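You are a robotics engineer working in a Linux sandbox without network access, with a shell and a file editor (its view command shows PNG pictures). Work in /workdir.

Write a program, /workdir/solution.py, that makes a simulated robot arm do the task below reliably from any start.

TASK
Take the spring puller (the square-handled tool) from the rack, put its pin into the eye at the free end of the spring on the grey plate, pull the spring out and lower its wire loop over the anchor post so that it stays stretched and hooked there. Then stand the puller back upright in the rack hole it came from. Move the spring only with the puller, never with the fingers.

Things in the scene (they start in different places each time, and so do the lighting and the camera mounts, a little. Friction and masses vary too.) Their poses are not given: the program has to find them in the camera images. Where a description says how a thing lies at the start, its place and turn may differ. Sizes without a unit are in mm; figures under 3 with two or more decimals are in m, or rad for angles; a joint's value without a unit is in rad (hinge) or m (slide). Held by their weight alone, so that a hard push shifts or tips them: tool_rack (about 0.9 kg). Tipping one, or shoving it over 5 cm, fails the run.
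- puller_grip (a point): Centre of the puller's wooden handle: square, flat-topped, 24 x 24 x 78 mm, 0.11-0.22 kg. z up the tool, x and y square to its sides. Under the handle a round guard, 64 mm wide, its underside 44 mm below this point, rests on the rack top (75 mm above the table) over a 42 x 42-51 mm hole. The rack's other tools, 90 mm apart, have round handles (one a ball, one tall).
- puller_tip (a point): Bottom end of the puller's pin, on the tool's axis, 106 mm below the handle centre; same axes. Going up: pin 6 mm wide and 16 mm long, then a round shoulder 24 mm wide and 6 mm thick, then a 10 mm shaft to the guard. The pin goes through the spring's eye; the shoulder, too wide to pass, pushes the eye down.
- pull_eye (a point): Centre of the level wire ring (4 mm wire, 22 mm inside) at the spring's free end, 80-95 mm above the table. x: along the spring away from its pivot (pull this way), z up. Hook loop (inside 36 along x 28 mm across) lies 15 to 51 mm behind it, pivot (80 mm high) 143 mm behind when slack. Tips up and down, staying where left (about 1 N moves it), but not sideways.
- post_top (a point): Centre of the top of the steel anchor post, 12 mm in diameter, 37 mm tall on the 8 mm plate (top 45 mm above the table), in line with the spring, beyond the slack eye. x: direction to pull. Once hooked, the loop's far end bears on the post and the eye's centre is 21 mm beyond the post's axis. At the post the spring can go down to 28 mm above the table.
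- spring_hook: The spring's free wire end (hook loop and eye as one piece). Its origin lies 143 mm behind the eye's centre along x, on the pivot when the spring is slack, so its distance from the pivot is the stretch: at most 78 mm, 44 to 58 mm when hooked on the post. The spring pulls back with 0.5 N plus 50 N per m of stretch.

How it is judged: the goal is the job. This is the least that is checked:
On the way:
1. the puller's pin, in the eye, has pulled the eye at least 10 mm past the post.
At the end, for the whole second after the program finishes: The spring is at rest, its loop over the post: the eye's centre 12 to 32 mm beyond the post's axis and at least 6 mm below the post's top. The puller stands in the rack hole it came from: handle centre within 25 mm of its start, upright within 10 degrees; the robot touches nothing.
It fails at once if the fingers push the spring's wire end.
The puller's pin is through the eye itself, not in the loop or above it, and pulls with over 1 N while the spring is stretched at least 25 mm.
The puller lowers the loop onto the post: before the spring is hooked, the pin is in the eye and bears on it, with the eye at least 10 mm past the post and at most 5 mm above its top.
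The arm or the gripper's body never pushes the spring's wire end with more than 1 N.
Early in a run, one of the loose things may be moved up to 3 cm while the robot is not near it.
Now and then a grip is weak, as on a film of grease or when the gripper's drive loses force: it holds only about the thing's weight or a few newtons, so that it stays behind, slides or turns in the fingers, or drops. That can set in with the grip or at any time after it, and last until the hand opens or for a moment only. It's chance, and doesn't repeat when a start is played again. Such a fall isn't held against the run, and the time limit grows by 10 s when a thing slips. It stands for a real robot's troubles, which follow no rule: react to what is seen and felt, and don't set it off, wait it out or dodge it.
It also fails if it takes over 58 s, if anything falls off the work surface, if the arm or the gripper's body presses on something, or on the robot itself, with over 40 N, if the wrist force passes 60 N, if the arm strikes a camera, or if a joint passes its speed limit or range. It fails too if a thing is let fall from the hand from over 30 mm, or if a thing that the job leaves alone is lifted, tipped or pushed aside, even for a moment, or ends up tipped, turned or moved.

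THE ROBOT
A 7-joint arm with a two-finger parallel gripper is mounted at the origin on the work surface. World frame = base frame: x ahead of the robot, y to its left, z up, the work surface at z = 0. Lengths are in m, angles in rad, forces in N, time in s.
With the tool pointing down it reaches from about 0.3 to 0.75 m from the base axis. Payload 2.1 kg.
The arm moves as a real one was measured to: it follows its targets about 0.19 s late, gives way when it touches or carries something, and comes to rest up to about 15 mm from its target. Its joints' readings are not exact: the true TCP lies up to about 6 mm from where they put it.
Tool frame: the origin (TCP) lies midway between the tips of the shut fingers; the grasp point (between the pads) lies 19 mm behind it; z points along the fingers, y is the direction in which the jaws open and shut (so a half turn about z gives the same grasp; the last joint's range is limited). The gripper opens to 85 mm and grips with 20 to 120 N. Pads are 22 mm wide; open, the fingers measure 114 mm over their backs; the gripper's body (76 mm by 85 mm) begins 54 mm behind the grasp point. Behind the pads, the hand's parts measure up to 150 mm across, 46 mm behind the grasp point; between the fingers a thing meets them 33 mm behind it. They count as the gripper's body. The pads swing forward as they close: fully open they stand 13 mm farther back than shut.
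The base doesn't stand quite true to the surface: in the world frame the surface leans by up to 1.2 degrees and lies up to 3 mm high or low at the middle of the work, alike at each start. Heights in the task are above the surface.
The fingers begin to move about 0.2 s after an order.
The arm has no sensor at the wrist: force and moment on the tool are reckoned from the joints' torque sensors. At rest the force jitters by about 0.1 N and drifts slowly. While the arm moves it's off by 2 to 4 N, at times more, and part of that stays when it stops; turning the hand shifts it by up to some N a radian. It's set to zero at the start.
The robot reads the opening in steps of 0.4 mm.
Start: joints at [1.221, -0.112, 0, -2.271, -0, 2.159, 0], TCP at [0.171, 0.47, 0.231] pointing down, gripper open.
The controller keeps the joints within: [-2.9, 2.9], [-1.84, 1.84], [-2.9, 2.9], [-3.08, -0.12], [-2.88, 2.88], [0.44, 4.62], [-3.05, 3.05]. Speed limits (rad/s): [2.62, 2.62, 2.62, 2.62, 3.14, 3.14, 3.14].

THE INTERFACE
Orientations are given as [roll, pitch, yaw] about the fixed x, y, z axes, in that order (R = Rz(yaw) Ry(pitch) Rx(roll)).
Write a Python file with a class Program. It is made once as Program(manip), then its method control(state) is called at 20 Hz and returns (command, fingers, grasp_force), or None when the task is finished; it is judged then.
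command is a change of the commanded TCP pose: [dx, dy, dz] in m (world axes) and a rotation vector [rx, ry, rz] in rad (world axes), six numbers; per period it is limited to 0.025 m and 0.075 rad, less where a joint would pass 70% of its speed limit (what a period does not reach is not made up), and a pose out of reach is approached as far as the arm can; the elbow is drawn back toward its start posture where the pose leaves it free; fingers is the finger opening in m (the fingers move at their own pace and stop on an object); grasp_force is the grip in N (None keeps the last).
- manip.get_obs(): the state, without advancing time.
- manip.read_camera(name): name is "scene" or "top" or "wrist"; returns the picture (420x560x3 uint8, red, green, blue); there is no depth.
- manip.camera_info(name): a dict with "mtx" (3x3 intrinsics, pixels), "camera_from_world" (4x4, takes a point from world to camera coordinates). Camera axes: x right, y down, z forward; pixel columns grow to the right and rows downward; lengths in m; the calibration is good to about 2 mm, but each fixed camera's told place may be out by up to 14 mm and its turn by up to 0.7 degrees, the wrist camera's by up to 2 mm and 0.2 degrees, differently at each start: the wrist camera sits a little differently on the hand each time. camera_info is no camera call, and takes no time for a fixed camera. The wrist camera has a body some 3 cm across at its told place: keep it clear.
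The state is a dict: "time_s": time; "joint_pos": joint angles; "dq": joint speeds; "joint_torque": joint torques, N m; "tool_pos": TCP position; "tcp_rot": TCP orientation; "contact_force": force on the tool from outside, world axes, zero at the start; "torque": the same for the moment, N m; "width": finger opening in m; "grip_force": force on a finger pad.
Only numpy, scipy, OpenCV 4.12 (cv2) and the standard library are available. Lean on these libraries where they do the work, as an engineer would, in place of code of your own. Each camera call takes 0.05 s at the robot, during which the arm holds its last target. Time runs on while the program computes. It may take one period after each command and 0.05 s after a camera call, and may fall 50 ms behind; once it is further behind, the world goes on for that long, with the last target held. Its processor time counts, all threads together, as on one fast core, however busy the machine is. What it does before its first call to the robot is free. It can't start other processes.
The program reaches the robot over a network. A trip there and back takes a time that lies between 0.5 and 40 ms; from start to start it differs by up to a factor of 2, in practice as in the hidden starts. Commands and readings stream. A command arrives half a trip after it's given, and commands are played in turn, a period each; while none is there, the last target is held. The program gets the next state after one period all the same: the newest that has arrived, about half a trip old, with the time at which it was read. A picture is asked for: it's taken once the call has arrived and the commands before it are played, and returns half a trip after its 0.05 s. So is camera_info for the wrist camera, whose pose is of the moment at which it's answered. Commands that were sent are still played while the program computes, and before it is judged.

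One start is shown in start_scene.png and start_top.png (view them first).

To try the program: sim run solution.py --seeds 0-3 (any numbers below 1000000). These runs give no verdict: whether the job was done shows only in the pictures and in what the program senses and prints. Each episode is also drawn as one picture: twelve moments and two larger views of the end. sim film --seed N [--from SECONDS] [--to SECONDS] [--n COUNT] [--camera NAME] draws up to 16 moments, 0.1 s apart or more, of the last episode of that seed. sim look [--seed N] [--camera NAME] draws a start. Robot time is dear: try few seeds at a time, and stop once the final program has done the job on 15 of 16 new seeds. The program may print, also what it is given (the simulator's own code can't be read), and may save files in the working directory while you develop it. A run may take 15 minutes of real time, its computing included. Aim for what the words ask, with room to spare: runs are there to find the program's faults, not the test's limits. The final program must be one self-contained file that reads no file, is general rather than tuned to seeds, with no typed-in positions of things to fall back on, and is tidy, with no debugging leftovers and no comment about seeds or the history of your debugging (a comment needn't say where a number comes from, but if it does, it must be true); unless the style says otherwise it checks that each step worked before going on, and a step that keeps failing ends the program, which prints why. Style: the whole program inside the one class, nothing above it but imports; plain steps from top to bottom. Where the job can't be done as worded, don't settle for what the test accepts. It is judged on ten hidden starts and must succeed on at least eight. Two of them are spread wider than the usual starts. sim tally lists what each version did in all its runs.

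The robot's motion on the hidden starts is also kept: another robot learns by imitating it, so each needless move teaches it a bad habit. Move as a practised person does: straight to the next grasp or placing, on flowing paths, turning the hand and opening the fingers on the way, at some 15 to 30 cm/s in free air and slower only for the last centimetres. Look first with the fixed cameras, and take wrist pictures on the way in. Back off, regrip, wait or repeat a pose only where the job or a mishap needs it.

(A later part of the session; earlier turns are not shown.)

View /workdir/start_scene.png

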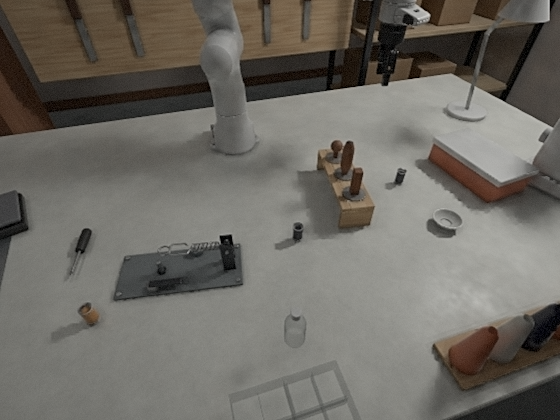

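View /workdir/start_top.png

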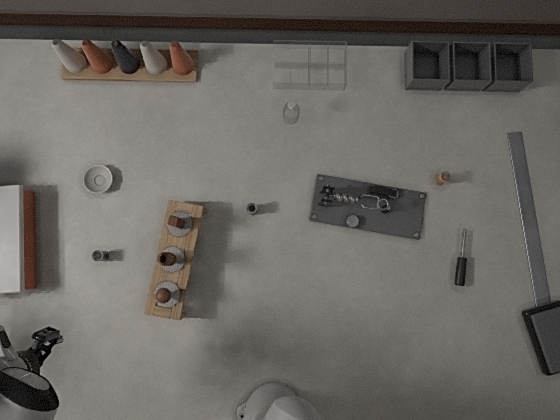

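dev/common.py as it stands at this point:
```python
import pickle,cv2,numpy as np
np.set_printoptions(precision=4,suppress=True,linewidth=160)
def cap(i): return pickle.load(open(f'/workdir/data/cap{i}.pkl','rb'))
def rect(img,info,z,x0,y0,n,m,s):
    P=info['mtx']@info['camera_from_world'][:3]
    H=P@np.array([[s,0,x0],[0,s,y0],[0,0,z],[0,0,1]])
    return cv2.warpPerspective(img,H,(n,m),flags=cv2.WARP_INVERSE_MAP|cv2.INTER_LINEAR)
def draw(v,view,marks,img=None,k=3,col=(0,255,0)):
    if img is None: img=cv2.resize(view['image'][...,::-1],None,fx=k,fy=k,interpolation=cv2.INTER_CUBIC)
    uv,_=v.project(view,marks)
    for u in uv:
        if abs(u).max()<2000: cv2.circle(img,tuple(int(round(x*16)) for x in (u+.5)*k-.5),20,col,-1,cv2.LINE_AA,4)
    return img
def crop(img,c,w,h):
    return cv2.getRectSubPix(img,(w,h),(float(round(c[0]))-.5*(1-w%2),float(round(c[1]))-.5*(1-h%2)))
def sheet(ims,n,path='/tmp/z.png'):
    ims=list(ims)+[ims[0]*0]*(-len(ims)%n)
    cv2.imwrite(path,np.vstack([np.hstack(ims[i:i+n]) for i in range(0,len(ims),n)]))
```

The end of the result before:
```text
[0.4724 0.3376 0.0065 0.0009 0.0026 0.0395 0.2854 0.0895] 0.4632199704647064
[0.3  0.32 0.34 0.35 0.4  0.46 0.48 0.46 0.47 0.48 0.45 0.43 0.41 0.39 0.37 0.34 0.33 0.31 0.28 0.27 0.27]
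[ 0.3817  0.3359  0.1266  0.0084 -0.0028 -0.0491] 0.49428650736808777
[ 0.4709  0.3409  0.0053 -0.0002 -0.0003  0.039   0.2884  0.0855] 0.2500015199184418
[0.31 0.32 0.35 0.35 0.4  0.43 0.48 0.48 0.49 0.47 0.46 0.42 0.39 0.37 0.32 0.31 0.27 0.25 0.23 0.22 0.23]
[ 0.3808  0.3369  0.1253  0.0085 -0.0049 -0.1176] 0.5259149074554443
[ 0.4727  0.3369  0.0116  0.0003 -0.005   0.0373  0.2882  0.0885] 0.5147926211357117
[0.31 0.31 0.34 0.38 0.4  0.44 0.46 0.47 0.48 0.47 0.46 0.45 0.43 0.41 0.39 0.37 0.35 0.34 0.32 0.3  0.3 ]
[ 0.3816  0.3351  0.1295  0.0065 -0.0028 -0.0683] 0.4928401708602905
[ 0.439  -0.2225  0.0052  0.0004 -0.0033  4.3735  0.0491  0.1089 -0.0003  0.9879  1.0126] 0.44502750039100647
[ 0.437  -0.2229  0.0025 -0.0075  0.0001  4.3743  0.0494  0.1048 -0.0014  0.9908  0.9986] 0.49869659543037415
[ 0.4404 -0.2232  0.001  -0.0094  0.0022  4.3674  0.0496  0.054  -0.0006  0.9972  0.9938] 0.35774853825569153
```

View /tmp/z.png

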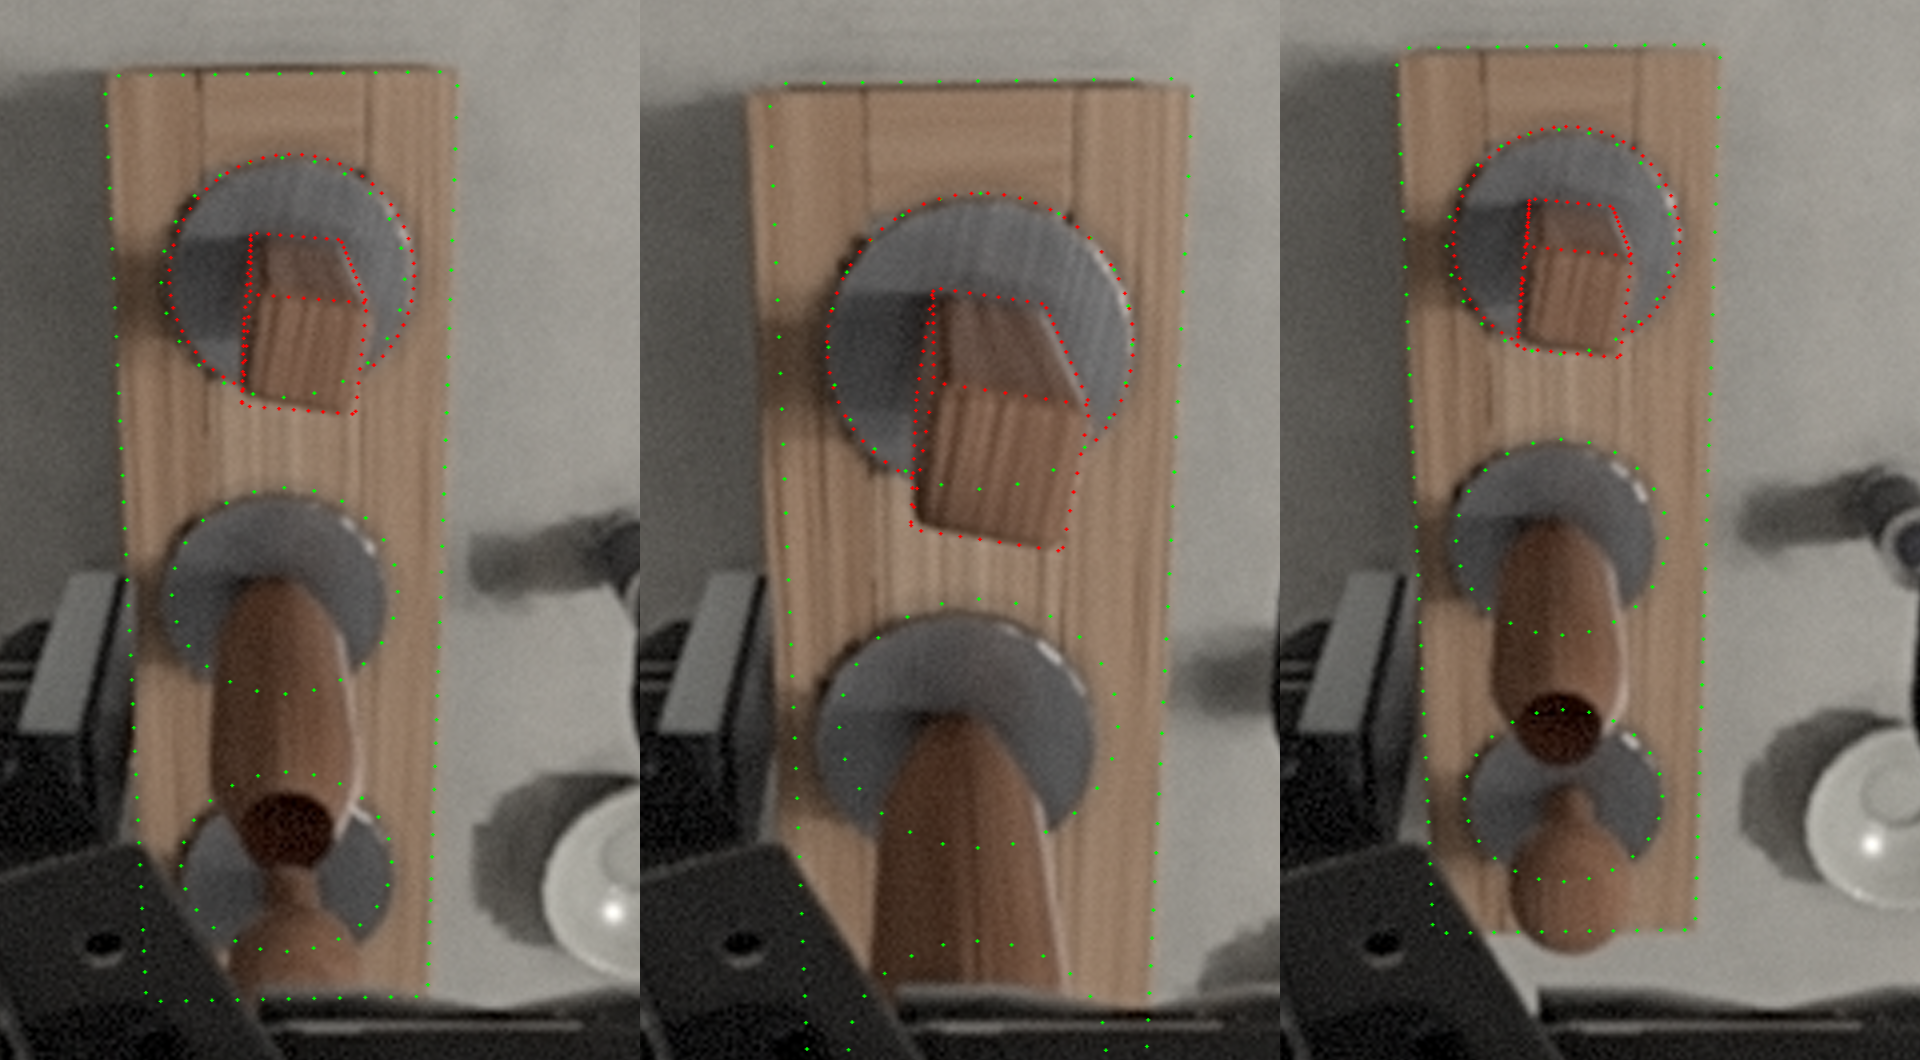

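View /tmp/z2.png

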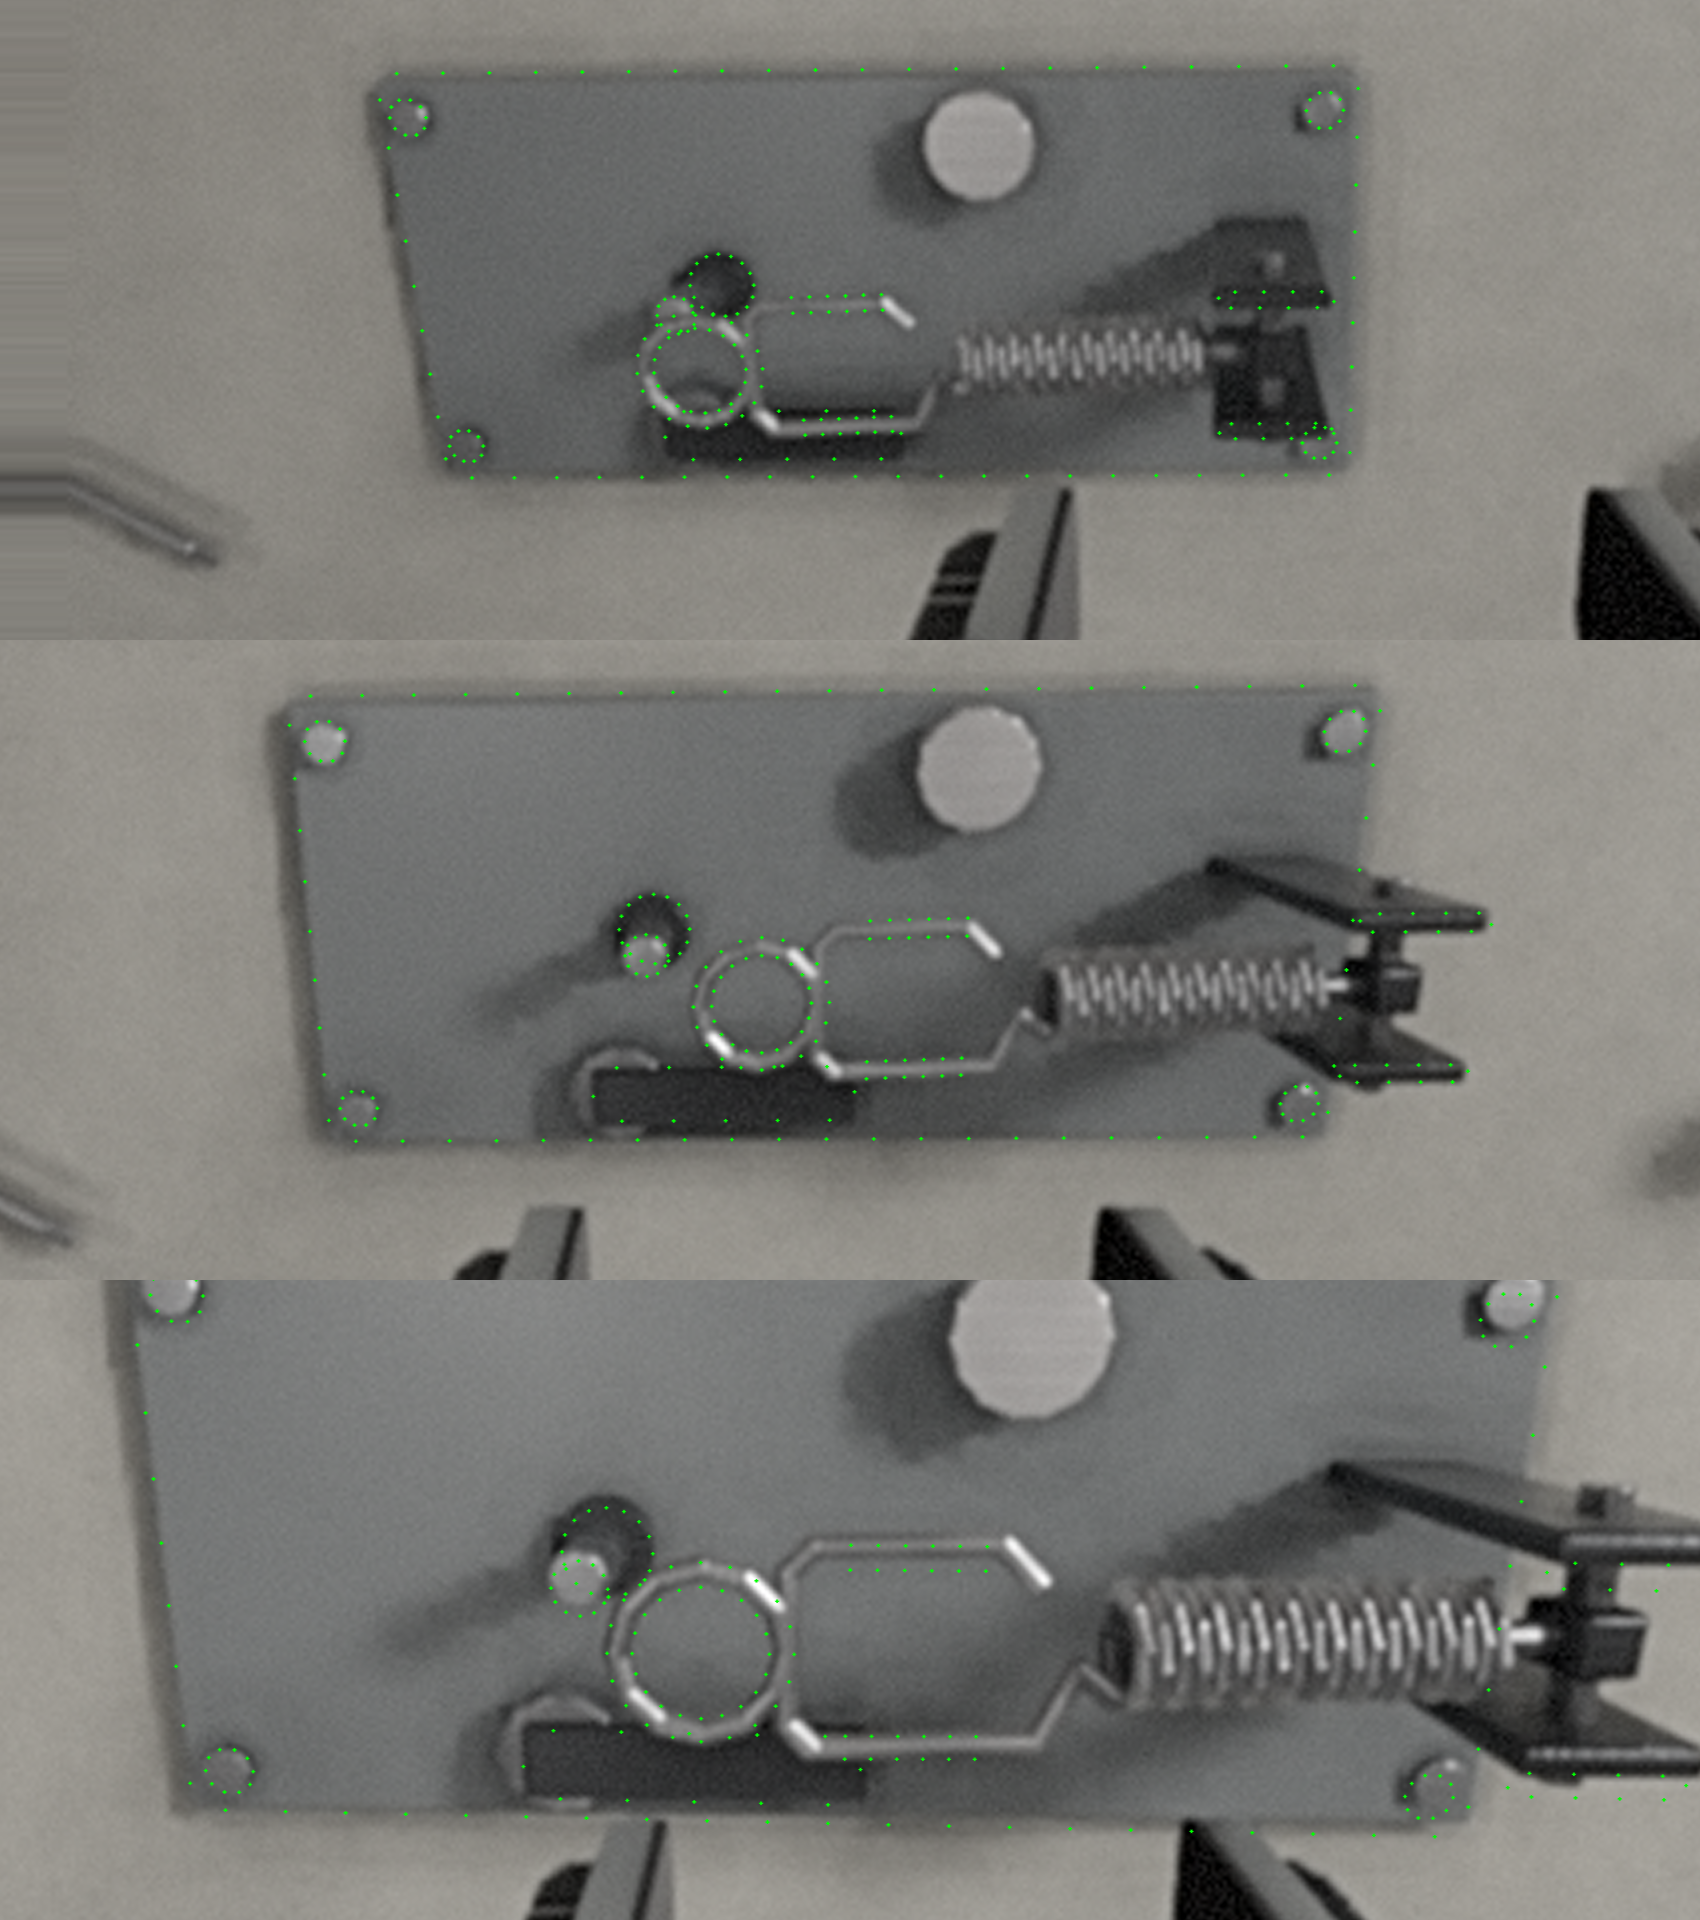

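```bash
cd /workdir; cat > solution.py <<'E'
import itertools

import cv2
import numpy as np
from scipy.spatial.transform import Rotation


class Program:
    """Hooks the spring over its post with the puller and stands the puller back in the rack.

    Poses are [x, y, z, roll, pitch, yaw] or 4x4 matrices. The "hand" frame is the tool frame turned so
    that z points up when the fingers point down. Things are located by fitting the edges of a shape
    model ("marks": short segments, N x 2 x 3) to a picture. The steps are generators that yield one
    command per period.
    """

    class Failed(Exception):
        """A step that cannot be made to work."""

    # Shapes, m.
    RACK = (0.286, 0.090)
    SLOTS = (-0.09, 0.0, 0.09)
    PLATE = (0.300, 0.130)
    TIP = np.array([0.0, 0.0, -0.106])      # from the handle centre
    HANDLE_HEIGHT = 0.119                   # handle centre of the racked puller, over the table
    SLACK = 0.143                           # pivot to eye

    # Motion.
    SPEED = 0.21                            # mean speed in free air, m/s
    TURN = 0.7                              # mean turning speed, rad/s
    LAGS = (0.20, 0.25, 0.30, 0.35)         # the arm is at the mean of its targets of so many s ago
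    OPEN = 0.056
    GRIP = 90.0
    GRASP_DEPTH = 0.004                     # TCP below the handle centre
    FLIP = np.diag([1.0, -1.0, -1.0, 1.0])

    def __init__(self, manip):
        self.manip = manip
        cv2.setNumThreads(1)
        self.make_view(np.zeros((8, 8, 3), np.uint8), np.eye(3), np.eye(4))  # builds OpenCV's colour tables
        self.steps = self.job()

    def control(self, state):
        self.state = state
        try:
            return next(self.steps, None)
        except self.Failed as why:
            print(f"Stopped: {why}")
            return None

    # ------------------------------------------------------------------ the job

    def job(self):
        self.start_motion()
        self.survey()
        yield from self.take_puller()
        yield from self.carry_to_spring()
        yield from self.hook_spring()
        yield from self.return_puller()

    def survey(self):
        """Find the rack, the puller's hole and the plate with the fixed cameras."""
        self.mount = self.manip.camera_info("wrist")
        self.mount["camera_from_hand"] = self.mount["camera_from_world"] @ self.hand(self.manip.get_obs())
        top, scene = self.fixed_view("top"), self.fixed_view("scene")
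        near = {0: (0.012, 0.002), 1: (0.012, 0.002), 5: (0.06, 0.02)}
        flat = [0.02, 0.02, 0, 0, 0, 0.1]

        model = self.rigid(self.rack_marks())
        rack = self.match_rectangle(top, self.RACK, 0.075, lambda red, warm: np.clip(warm, 0, 0.3))
        self.rack = self.refine(top, model, self.search(top, model, rack, near), flat, (1.5, 1))
        beside = self.search(scene, model, self.rack, {0: (0.05, 0.003), 1: (0.05, 0.003)})
        beside = self.refine(scene, model, beside, flat, (1.5, 1))
        if self.support(top, model(self.rack)) < 0.25:
            raise self.Failed("the rack is not to be seen")
        scores = self.handle_scores(top, self.rack) + 2 * self.handle_scores(scene, beside)
        order = max(itertools.permutations(range(3)), key=lambda slots: scores[range(3), slots].sum())
        self.slot = order[0]

        model = self.plate_model()
        plate = self.match_rectangle(top, self.PLATE, 0.008,
                                     lambda red, warm: np.clip(-red - 3 * np.clip(warm, 0, 1), 0, 0.35))
        ways = [self.search(top, model, np.r_[plate[:5], plate[5] + turn, -0.12, 0.05, 0.05, 0], near)
                for turn in (0, np.pi)]
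        ways = [self.search(top, model, way, {6: (0.016, 0.002), 7: (0.016, 0.002)}) for way in ways]
        self.plate = max(ways, key=lambda way: self.support(top, model(way)))
        if self.support(top, model(self.plate)) < 0.2:
            raise self.Failed("the plate is not to be seen")

    def take_puller(self):
        handle = np.r_[self.hole() + (0, 0, self.HANDLE_HEIGHT), 0, 0, self.rack[5]]
        self.fingers = self.OPEN
        end = self.move(self.matrix(handle + [0, 0, 0.105, 0, 0, 0]))
        yield from self.until(end - 0.45)
        self.locate_rack((yield from self.look()), 0.055)
        handle = np.r_[self.hole() + (0, 0, self.HANDLE_HEIGHT), 0, 0, self.rack[5]]
        self.move(self.matrix(handle + [0, 0, 0.105, 0, 0, 0]), 0.45)
        yield from self.until(end)
        self.move(self.matrix(handle + [0, 0, 0.065, 0, 0, 0]), 0.6)
        yield from self.until(end + 0.15)
        view = yield from self.look()
        self.locate_rack(view, 0.04)
        handle = self.locate_handle(view)
        grasp = self.matrix([*handle[:2], handle[2] - self.GRASP_DEPTH, 0, 0, handle[5]])
        self.move(self.shifted(grasp, self.goal[2, 3] - grasp[2, 3]), 0.35)
        yield from self.until(self.move(grasp, 0.8))
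        yield from self.settle(0.004)
        self.fingers = 0.0
        yield from self.until(self.now() + 0.3)
        yield from self.wait_for(lambda: self.state["grip_force"] > 15, 1.5)
        if not 0.020 < self.state["width"] < 0.030:
            raise self.Failed("the handle is not between the fingers")
        self.held = np.array([0, 0, self.GRASP_DEPTH, 0, 0, 0])
        self.seat = handle[2] + self.TIP[2]

    def carry_to_spring(self):
        lifted = self.move(self.shifted(self.goal, 0.135), 0.9)
        yield from self.until(lifted - 0.3)
        self.locate_held((yield from self.look()))
        end = self.move(self.at_spring(self.eye()[0], 0.148))
        for before in (0.9, 0.35):
            yield from self.until(end - before)
            self.locate_plate((yield from self.look()), 0.04)
            self.move(self.at_spring(self.eye()[0], 0.148 - 0.03 * (before < 0.5)), before)
        yield from self.until(end + 0.1)
        view = yield from self.look()
        self.locate_held(view)
        self.locate_plate(view, 0.008)

    def hook_spring(self):
        eye, post = self.eye(), self.plate[7]
        yield from self.until(self.move(self.at_spring(eye[0], eye[2] + 0.010), 0.35))
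        yield from self.settle(0.003)
        yield from self.until(self.move(self.at_spring(eye[0], eye[2] - 0.018), 0.6))
        yield from self.until(self.move(self.at_spring(post + 0.039, 0.050), 1.0))
        yield from self.settle(0.004)
        view = yield from self.look()
        self.locate_held(view)
        yield from self.until(self.move(self.at_spring(post + 0.039, 0.014), 0.8))
        yield from self.settle(0.003)
        yield from self.look()
        yield from self.until(self.move(self.at_spring(post + 0.0235, 0.014), 0.5))
        yield from self.settle(0.003)
        yield from self.look()

    def return_puller(self):
        risen = self.move(self.shifted(self.goal, 0.135), 1.0)
        yield from self.until(risen - 0.3)
        end = self.move(self.at_hole(0.135))
        yield from self.until(self.now() + 0.9)
        self.locate_plate((yield from self.look()), 0.015)
        yield from self.until(end - 0.3)
        view = yield from self.look()
        self.locate_held(view)
        self.move(self.at_hole(0.135), 0.3)
        yield from self.until(end)
        yield from self.until(self.move(self.at_hole(-0.001), 1.3))
        yield from self.settle(0.004)
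        self.fingers, self.held = self.OPEN, None
        yield from self.wait_for(lambda: self.state["width"] > 0.032, 1.0)
        yield from self.until(self.move(self.shifted(self.goal, 0.09), 0.7) + 0.2)
        self.locate_handle((yield from self.look()))

    # ------------------------------------------------------------------ places

    def hole(self):
        """The point on the table under the puller's hole."""
        return self.apply(self.matrix(self.rack), np.array([self.SLOTS[self.slot], 0, 0]))

    def eye(self):
        """The eye's centre in the plate frame."""
        pivot, _, tilt, stretch = self.plate[6:]
        length = self.SLACK + stretch
        return np.array([pivot + length * np.cos(tilt), 0, 0.080 + length * np.sin(tilt)])

    def with_tip_at(self, point, yaw):
        """The hand pose that holds the puller upright with its tip at a point."""
        return self.matrix([*(point - self.TIP), 0, 0, yaw]) @ np.linalg.inv(self.matrix(self.held))

    def at_spring(self, along, height):
        """The tip on the spring's line, with the jaws along the pull so that it cannot swivel the puller."""
        yaw = self.plate[5] % np.pi - np.pi / 2
        return self.with_tip_at(self.apply(self.matrix(self.plate), np.array([along, 0, height])), yaw)

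    def at_hole(self, lift):
        return self.with_tip_at(np.r_[self.hole()[:2], self.seat + lift], self.rack[5])

    # ------------------------------------------------------------------ motion

    def start_motion(self):
        self.origin = self.goal = self.sent = self.hand(self.state)
        self.moves, self.track = [], []
        self.trim = np.zeros(6)
        self.fingers, self.held = self.state["width"], None

    def now(self):
        return self.state["time_s"]

    def hand(self, state):
        return self.matrix(np.r_[state["tool_pos"], state["tcp_rot"]]) @ self.FLIP

    def move(self, goal, duration=None):
        """Add a smooth stroke to those under way, so that they blend and end at goal. Returns its end time."""
        stroke = self.difference(goal, self.goal)
        if duration is None:
            duration = max(0.6, np.linalg.norm(stroke[:3]) / self.SPEED, np.linalg.norm(stroke[3:]) / self.TURN)
        self.moves.append((self.now(), duration, stroke))
        self.goal = goal
        return self.now() + duration

    def planned(self, time):
        pose = self.origin
        for start, duration, stroke in self.moves:
            u = min(max((time - start) / duration, 0), 1)
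            pose = self.offset(pose, stroke * u * u * (3 - 2 * u))
        return pose

    def miss(self, wanted):
        """How far the working point (the puller's tip if it is held, else the TCP) is from a hand pose."""
        point = np.eye(4) if self.held is None else self.shifted(self.matrix(self.held), self.TIP[2])
        return self.difference(wanted @ point, self.hand(self.state) @ point)

    def tick(self):
        """One period: follow the plan, and trim away the arm's standing error."""
        while self.moves and sum(self.moves[0][:2]) < self.now() - max(self.LAGS):
            self.origin = self.offset(self.origin, self.moves.pop(0)[2])
        misses = np.array([self.miss(self.planned(self.now() - lag)) for lag in self.LAGS])
        speed = np.linalg.norm(misses[0, :3] - misses[-1, :3]) / np.ptp(self.LAGS)
        gain = np.repeat([0.13, 0.06], 3) / (1 + speed / 0.15)
        limit = np.repeat([0.02, 0.04], 3)
        self.trim = np.clip(self.trim + gain * misses.mean(0), -limit, limit)
        command = self.difference(self.offset(self.planned(self.now()), self.trim), self.sent)
        command /= max(1, np.linalg.norm(command[:3]) / 0.022, np.linalg.norm(command[3:]) / 0.065)
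        self.sent = self.offset(self.sent, command)
        if np.linalg.norm(self.state["contact_force"]) > 30:
            raise self.Failed("the hand has run into something")
        yield command, self.fingers, self.GRIP

    def until(self, time):
        while self.now() < time - 0.02:
            yield from self.tick()

    def wait_for(self, condition, patience):
        deadline = self.now() + patience
        while not condition() and self.now() < deadline:
            yield from self.tick()
        return condition()

    def settle(self, tolerance):
        return (yield from self.wait_for(lambda: np.linalg.norm(self.miss(self.goal)[:3]) < tolerance, 1.5))

    # ------------------------------------------------------------------ looking

    def fixed_view(self, name):
        info = self.manip.camera_info(name)
        return self.make_view(self.manip.read_camera(name), info["mtx"], info["camera_from_world"])

    def look(self):
        """Take a wrist picture without stopping; the hand's pose at that moment is interpolated."""
        before = self.state
        image = self.manip.read_camera("wrist")
        self.state = after = self.manip.get_obs()
        share = 1 - 0.05 / max(after["time_s"] - before["time_s"], 0.05)
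        hand = self.offset(self.hand(before), share * self.difference(self.hand(after), self.hand(before)))
        yield from self.tick()
        view = self.make_view(image, self.mount["mtx"], self.mount["camera_from_hand"] @ np.linalg.inv(hand))
        view["hand"] = hand
        return view

    def locate_rack(self, view, reach):
        model = self.rigid(self.rack_marks())
        rack = self.search(view, model, self.rack, {0: (reach, 0.004), 1: (reach, 0.004)}, "broad")
        rack = self.search(view, model, rack, {0: (0.006, 0.002), 1: (0.006, 0.002), 2: (0.012, 0.004), 5: (0.06, 0.02)})
        self.rack = self.refine(view, model, rack, [0.02, 0.02, 0.01, 0.003, 0.003, 0.1])

    def locate_handle(self, view):
        start = np.r_[self.hole() + (0, 0, self.HANDLE_HEIGHT), 0, 0, self.rack[5]]
        tries = []
        for turn in np.arange(-0.7, 0.8, 0.1):
            pose = start + [0, 0, 0, 0, 0, turn]
            model = self.puller_model(view, pose)
            pose = self.search(view, model, pose, {0: (0.007, 0.001), 1: (0.007, 0.001)})
            tries.append((self.support(view, model(pose)), *pose))
        pose = np.array(max(tries)[1:])
        return self.refine(view, self.puller_model(view, pose), pose, [0.01, 0.01, 0.002, 0.005, 0.005, 0.2], (2, 1.5, 1))

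    def locate_held(self, view):
        view = dict(view, P=view["P"] @ view["hand"], eye=self.apply(np.linalg.inv(view["hand"]), view["eye"]))
        model = self.puller_model(view, self.held)
        pose = self.search(view, model, self.held, {0: (0.006, 0.001), 1: (0.003, 0.001), 2: (0.009, 0.0015)})
        self.held = self.refine(view, model, pose, [0.005, 0.002, 0.005, 0.01, 0.003, 0.003], (3, 2, 1.5, 1))

    def locate_plate(self, view, reach):
        model = self.plate_model()
        plate = self.search(view, model, self.plate, {0: (reach, 0.004), 1: (reach, 0.004)}, "broad")
        plate = self.search(view, model, plate, {0: (0.006, 0.0015), 1: (0.006, 0.0015), 2: (0.012, 0.004), 5: (0.015, 0.015)})
        plate = self.search(view, model, plate, {7: (0.012, 0.001)})
        plate = self.search(view, model, plate, {6: (0.012, 0.001), 8: (0.07, 0.01)})
        self.plate = self.refine(view, model, plate, [0.02, 0.02, 0.01, 0.01, 0.01, 0.1, 0.01, 0.01, 0.05, 0], (3, 2, 1.5, 1))

    def handle_scores(self, view, rack):
        """How well each kind of handle (rows: square, tall, ball) fits each slot (columns)."""
        scores = np.zeros((3, 3))
        for (row, kind), (column, slot) in itertools.product(enumerate(("square", "tall", "ball")), enumerate(self.SLOTS)):
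            foot = self.apply(self.matrix(rack), np.array([slot, 0, 0.075]))
            model = self.rigid(self.handle_outline(kind, view["eye"] - foot))
            pose = self.search(view, model, np.r_[foot, 0, 0, 0], {0: (0.004, 0.002), 1: (0.004, 0.002)})
            scores[row, column] = self.support(view, model(pose))
        return scores

    def match_rectangle(self, view, size, height, feature):
        """The pose of the level rectangle within reach that stands out most in a colour feature."""
        cell, corner, cells = 0.006, (0.12, -0.6), (130, 200)
        to_image = view["P"] @ [[cell, 0, corner[0]], [0, cell, corner[1]], [0, 0, height], [0, 0, 1]]
        flat = cv2.warpPerspective(cv2.blur(view["image"], (3, 3)), to_image, cells,
                                   flags=cv2.WARP_INVERSE_MAP | cv2.INTER_LINEAR, borderMode=cv2.BORDER_REPLICATE)
        flat = np.log(flat.astype(np.float32) + 5)
        flat -= np.median(flat, (0, 1))
        flat = feature(flat[..., 0], flat[..., 0] - flat[..., 2])
        distance = np.hypot(*np.meshgrid(*(c + cell * np.arange(n) for c, n in zip(corner, cells))))
        in_reach = np.uint8((distance > 0.25) & (distance < 0.82))
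        found = []
        for yaw in range(-90, 90, 5):
            inner, outer = np.zeros((2, 65, 65), np.float32)
            for mask, margin in ((inner, 0), (outer, 0.04)):
                box = cv2.boxPoints(((32, 32), (np.array(size) + margin) / cell, yaw))
                cv2.fillConvexPoly(mask, np.int32(np.round(box * 16)), 1, shift=4)
            score = cv2.filter2D(flat, -1, inner / inner.sum() - (outer - inner) / (outer - inner).sum())
            _, best, _, at = cv2.minMaxLoc(score, in_reach)
            found.append((best, *(np.array(at) * cell + corner), 0, 0, 0, np.radians(yaw)))
        return np.array(max(found)[1:])

    # ------------------------------------------------------------------ shape models

    def rigid(self, marks):
        return lambda pose: self.apply(self.matrix(pose), marks)

    def rack_marks(self):
        x, y = np.array(self.RACK) / 2
        guards = [self.ring((slot, 0, 0.078), 0.032, 24) for slot in self.SLOTS]
        return np.concatenate([self.rectangle(-x, x, -y, y, 0.075, 0.008)] + guards)

    def handle_outline(self, kind, eye):
        """A handle's outline seen from eye, both relative to the rack top under it."""
        sight = eye / np.linalg.norm(eye)
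        side = np.cross((0, 0, 1), sight)
        side /= np.linalg.norm(side)
        if kind == "ball":
            return self.ring((0, 0, 0), 0.019, 24) @ np.array([side, np.cross(sight, side), sight]) + (0, 0, 0.048)
        profile = {"tall": [(0.010, 0.012), (0.016, 0.045), (0.016, 0.080), (0.009, 0.112)],
                   "square": [(0.0145, 0.012), (0.0145, 0.082)]}[kind]
        flanks = [self.wire([sign * radius * side + (0, 0, z) for radius, z in profile], 0.008) for sign in (-1, 1)]
        return np.concatenate(flanks + [self.ring((0, 0, profile[-1][1]), profile[-1][0], 12)])

    def puller_model(self, view, pose):
        """The edges of the handle and the guard that face the camera when the puller is near pose."""
        eye = self.apply(np.linalg.inv(self.matrix(pose)), view["eye"])
        half = np.array([0.0118, 0.0118, 0.0385])
        parts = []
        for (a, b, c), i, j in itertools.product(((0, 1, 2), (1, 2, 0), (2, 0, 1)), (-1, 1), (-1, 1)):
            if i * eye[a] > half[a] or j * eye[b] > half[b]:
                ends = np.zeros((2, 3))
                ends[:, a], ends[:, b], ends[:, c] = i * half[a], j * half[b], (-half[c], half[c])
                parts.append(self.wire(ends, 0.008 if c == 2 else 0.003))
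        rim = self.ring((0, 0, -0.040), 0.032, 60)
        rim[(rim[:, 0, :2] * (eye[:2] - rim[:, 0, :2])).sum(1) > 0, :, 2] = -0.043
        slabs = (np.array([-half, half])[:, None] - rim[:, 0]) / (eye - rim[:, 0])
        behind_handle = np.maximum(slabs.min(0).max(1), 0) < slabs.max(0).min(1)
        return self.rigid(np.concatenate(parts + [rim[~behind_handle]]))

    def plate_model(self):
        """Parameters: the plate's pose, the pivot's and the post's x on it, the spring's tilt and stretch."""
        x, y = np.array(self.PLATE) / 2
        bolts = [self.ring((i * 0.138, j * 0.053, 0.012), 0.0055, 10) for i in (-1, 1) for j in (-1, 1)]
        base = np.concatenate([self.rectangle(-x, x, -y, y, 0.008, 0.014)] + bolts)
        bracket = np.concatenate([self.rectangle(-0.014, 0.014, j * 0.015, j * 0.019, 0.094, 0.007) for j in (-1, 1)])
        post = np.concatenate([self.ring((0, 0, 0.045), 0.0055, 12), self.ring((0, 0, 0.011), 0.010, 16)])
        hook = self.hook_marks()

        def model(p):
            spring = self.apply(self.matrix([p[6], 0, 0.080, 0, -p[8], 0]), hook + (self.SLACK + p[9], 0, 0))
            return self.apply(self.matrix(p), np.concatenate([base, bracket + (p[6], 0, 0), post + (p[7], 0, 0), spring]))
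        return model

    def hook_marks(self):
        """Both edges of the wire of the eye and of the loop's sides, about the eye's centre."""
        eye = [self.ring((0, 0, 0), radius, 20) for radius in (0.011, 0.015)]
        sides = [self.wire([(-0.021, y, 0), (-0.049, y, 0)], 0.004) for y in (-0.018, -0.014, 0.014, 0.018)]
        return np.concatenate(eye + sides)

    def rectangle(self, x0, x1, y0, y1, z, step):
        return self.wire([(x0, y0, z), (x1, y0, z), (x1, y1, z), (x0, y1, z), (x0, y0, z)], step)

    @staticmethod
    def wire(corners, step):
        parts = []
        for a, b in zip(np.array(corners[:-1]), np.array(corners[1:])):
            length = np.linalg.norm(b - a)
            count = max(1, round(length / step))
            along = (np.arange(count)[:, None] + 0.5) / count + np.array([-1e-4, 1e-4]) / length
            parts.append(a + along[..., None] * (b - a))
        return np.concatenate(parts)

    @staticmethod
    def ring(centre, radius, count):
        angle = np.linspace(0, 2 * np.pi, count, endpoint=False)[:, None] + [-0.01, 0.01]
        return np.stack([np.cos(angle), np.sin(angle), 0 * angle], -1) * radius + centre

    # ------------------------------------------------------------------ fitting a model to a picture

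    @staticmethod
    def make_view(image, mtx, camera_from_world):
        """A picture's colour edges as doubled-angle vectors of length 0 to 1, with its projection."""
        lab = cv2.GaussianBlur(cv2.cvtColor(image, cv2.COLOR_RGB2LAB).astype(np.float32), (0, 0), 0.8)
        gx, gy = (cv2.Sobel(lab, -1, *order, scale=1 / 8) for order in ((1, 0), (0, 1)))
        xx, yy, xy = (cv2.transform(g, np.float32([[1, 10, 10]])) for g in (gx * gx, gy * gy, gx * gy))
        size = np.sqrt(xx + yy) + 1e-3
        weight = 1 / (size * (size + 5))
        edges = cv2.merge([(xx - yy) * weight, 2 * xy * weight])
        return {"image": image, "edges": edges, "broad": cv2.GaussianBlur(edges, (0, 0), 2),
                "P": mtx @ camera_from_world[:3], "eye": np.linalg.inv(camera_from_world)[:3, 3]}

    def project(self, view, marks):
        """The marks' pixels and their normals in the picture."""
        points = self.apply(view["P"], marks)
        pixels = points[..., :2] / points[..., 2:]
        along = pixels[:, 1] - pixels[:, 0]
        return pixels.mean(1), along[:, ::-1] * [1, -1] / (np.linalg.norm(along, axis=1, keepdims=True) + 1e-9)

    @staticmethod
    def strength(edges, pixels, normals):
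        found = cv2.remap(edges, pixels.astype(np.float32), None, cv2.INTER_LINEAR)
        nx, ny = normals.T.astype(np.float32)
        return found[..., 0] * (nx * nx - ny * ny) + found[..., 1] * (2 * nx * ny)

    def support(self, view, marks):
        """Mean edge strength along the marks."""
        pixels, normals = self.project(view, marks)
        return float(self.strength(view["edges"], pixels[None], normals).mean())

    def linearise(self, view, model, p, which):
        pixels, normals = self.project(view, model(p))
        nudged = [self.project(view, model(p + 1e-4 * np.eye(len(p))[i]))[0] for i in which]
        return pixels, normals, (np.array(nudged) - pixels) / 1e-4

    def search(self, view, model, p, spans, layer="edges"):
        """The best point of a grid about p; spans is {parameter: (reach, step)}."""
        pixels, normals, slopes = self.linearise(view, model, p, spans)
        axes = [np.linspace(-reach, reach, 2 * round(reach / step) + 1) for reach, step in spans.values()]
        trials = np.stack(np.meshgrid(*axes), -1).reshape(-1, len(spans))
        spots = np.float32(pixels) + np.tensordot(np.float32(trials), np.float32(slopes), 1)
        p = np.array(p, float)
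        p[list(spans)] += trials[self.strength(view[layer], spots, normals).sum(1).argmax()]
        return p

    def refine(self, view, model, start, spread, reaches=(4, 3, 2, 1.5)):
        """Pull the marks onto the nearest edges by robust least squares; spread is each parameter's freedom."""
        p, free = np.array(start, float), np.flatnonzero(spread)
        prior = np.diag(np.array(spread)[free] ** -2.0)
        for reach in reaches:
            pixels, normals, slopes = self.linearise(view, model, p, free)
            shifts = np.linspace(-1.5 * reach, 1.5 * reach, 31)[:, None]
            profile = self.strength(view["edges"], pixels + shifts[..., None] * normals, normals)
            peaks = (profile[1:-1] >= profile[2:]) & (profile[1:-1] > profile[:-2])
            profile = np.clip(profile[1:-1], 0, None) * peaks * np.exp(-0.5 * (shifts[1:-1] / reach) ** 2)
            gaps, trust = shifts[1:-1, 0][profile.argmax(0)], profile.max(0)
            jacobian, step = (slopes * normals).sum(2).T, np.zeros(len(free))
            for _ in range(5):
                weighted = jacobian.T * trust / (1 + ((gaps - jacobian @ step) / (0.4 * reach)) ** 2)
                step = np.linalg.solve(weighted @ jacobian + prior, weighted @ gaps + prior @ (start - p)[free])
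            p[free] += step
        return p

    # ------------------------------------------------------------------ poses

    @staticmethod
    def matrix(pose):
        result = np.eye(4)
        result[:3, :3], result[:3, 3] = Rotation.from_euler("xyz", pose[3:6]).as_matrix(), pose[:3]
        return result

    @staticmethod
    def apply(matrix, points):
        return points @ matrix[:3, :3].T + matrix[:3, 3]

    @staticmethod
    def difference(a, b):
        """The shift and the rotation vector, in world axes, that take pose b to pose a."""
        return np.r_[a[:3, 3] - b[:3, 3], Rotation.from_matrix(a[:3, :3] @ b[:3, :3].T).as_rotvec()]

    @staticmethod
    def offset(pose, change):
        result = pose.copy()
        result[:3, 3] += change[:3]
        result[:3, :3] = cv2.Rodrigues(change[3:])[0] @ pose[:3, :3]
        return result

    def shifted(self, pose, up):
        return self.offset(pose, np.array([0, 0, up, 0, 0, 0.0]))
E
cat > dev/wrap.txt <<'E'

import pickle as _pk, time as _tm, traceback as _tb
_Base = Program
class Program(_Base):
    def __init__(s, m):
        s.L = dict(ticks=[], views=[], fits=[]); super().__init__(m)
    def control(s, st):
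        t=_tm.process_time()
        try: c = super().control(st)
        except Exception: print(_tb.format_exc()); c = None
        s.L['ticks'].append((st, s.planned(st['time_s']), s.trim.copy(), s.goal, None if s.held is None else s.held.copy(), _tm.process_time()-t, s.fingers))
        if c is None:
            s.L['mount']=s.mount
            s.L['end']={n:(s.manip.read_camera(n),s.manip.camera_info(n)) for n in ('scene','top')}
            _pk.dump(s.L, open('data/run_SEED.pkl', 'wb'))
        return c
    def fixed_view(s,n):
        v=super().fixed_view(n); s.L['views'].append(dict(t=s.now(),name=n,**{k:v[k] for k in('image','P','eye')})); return v
    def look(s,*a,**k):
        b=s.state
        v = yield from super().look(*a,**k)
        s.L['views'].append(dict(t=b['time_s'],name='wrist',**{k:v[k] for k in v if k not in('edges','broad')},held=s.held,plate=s.plate.copy(),rack=s.rack.copy(),slot=s.slot,width=s.state['width']))
        return v
    def refine(s, view, model, *a, **k):
        p = super().refine(view, model, *a, **k)
        s.L['fits'].append(dict(view=len(s.L['views'])-1,own=[i for i,v in enumerate(s.L['views']) if v['image'] is view['image']], p=p.copy(), uv=s.project(view, model(p))[0], sup=s.support(view, model(p))))
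        return p
E
cat > dev/go.sh <<'E'
#!/bin/bash
cd /workdir
one(){ (cat solution.py; sed "s/SEED/$1/" dev/wrap.txt; [ -n "$EXTRA" ] && cat $EXTRA) > dev/w_$1.py; sim run dev/w_$1.py --seeds $1-$1 > dev/out_$1.txt 2>&1; rm dev/w_$1.py; }
for s in "$@"; do one $s; grep -v '^1 run' dev/out_$s.txt; done
E
chmod +x dev/go.sh
cat > dev/show.py <<'E'
from common import *
import sys
from scipy.spatial.transform import Rotation as R
s=sys.argv[1]; L=pickle.load(open(f'/workdir/data/run_{s}.pkl','rb')); ims=[]
for i,v in enumerate(L['views']):
    im=v['image'][...,::-1].copy()
    for f in L['fits']:
        if i in f['own']:
            print(i,round(v['t'],2),f['p'],round(f['sup'],2))
            for u in f['uv']:
                if 0<=u[0]<559 and 0<=u[1]<419: im[round(u[1]),round(u[0])]=(0,255,0)
    cv2.putText(im,f"{i} t={v['t']:.2f}",(5,20),0,.6,(0,255,255),1)
    if v['name']=='wrist' or v['t']>1: ims.append(im[:360,20:540])
sheet(ims,4)
if len(sys.argv)>2:
  for st,pl,tr,g,h,cpu,f in L['ticks'][::int(sys.argv[2])]:
    print(f"{st['time_s']:.2f}",np.round(st['tool_pos']*1e3,1),'goal',np.round((st['tool_pos']-g[:3,3])*1e3,1),'trim',np.round(tr*1e3).astype(int),'F',np.round(st['contact_force'],1),f"w{st['width']*1e3:.1f} g{st['grip_force']:.0f} cpu{cpu*1e3:.0f}")
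E
dev/go.sh 0; cd dev; python3 show.py 0 2
```

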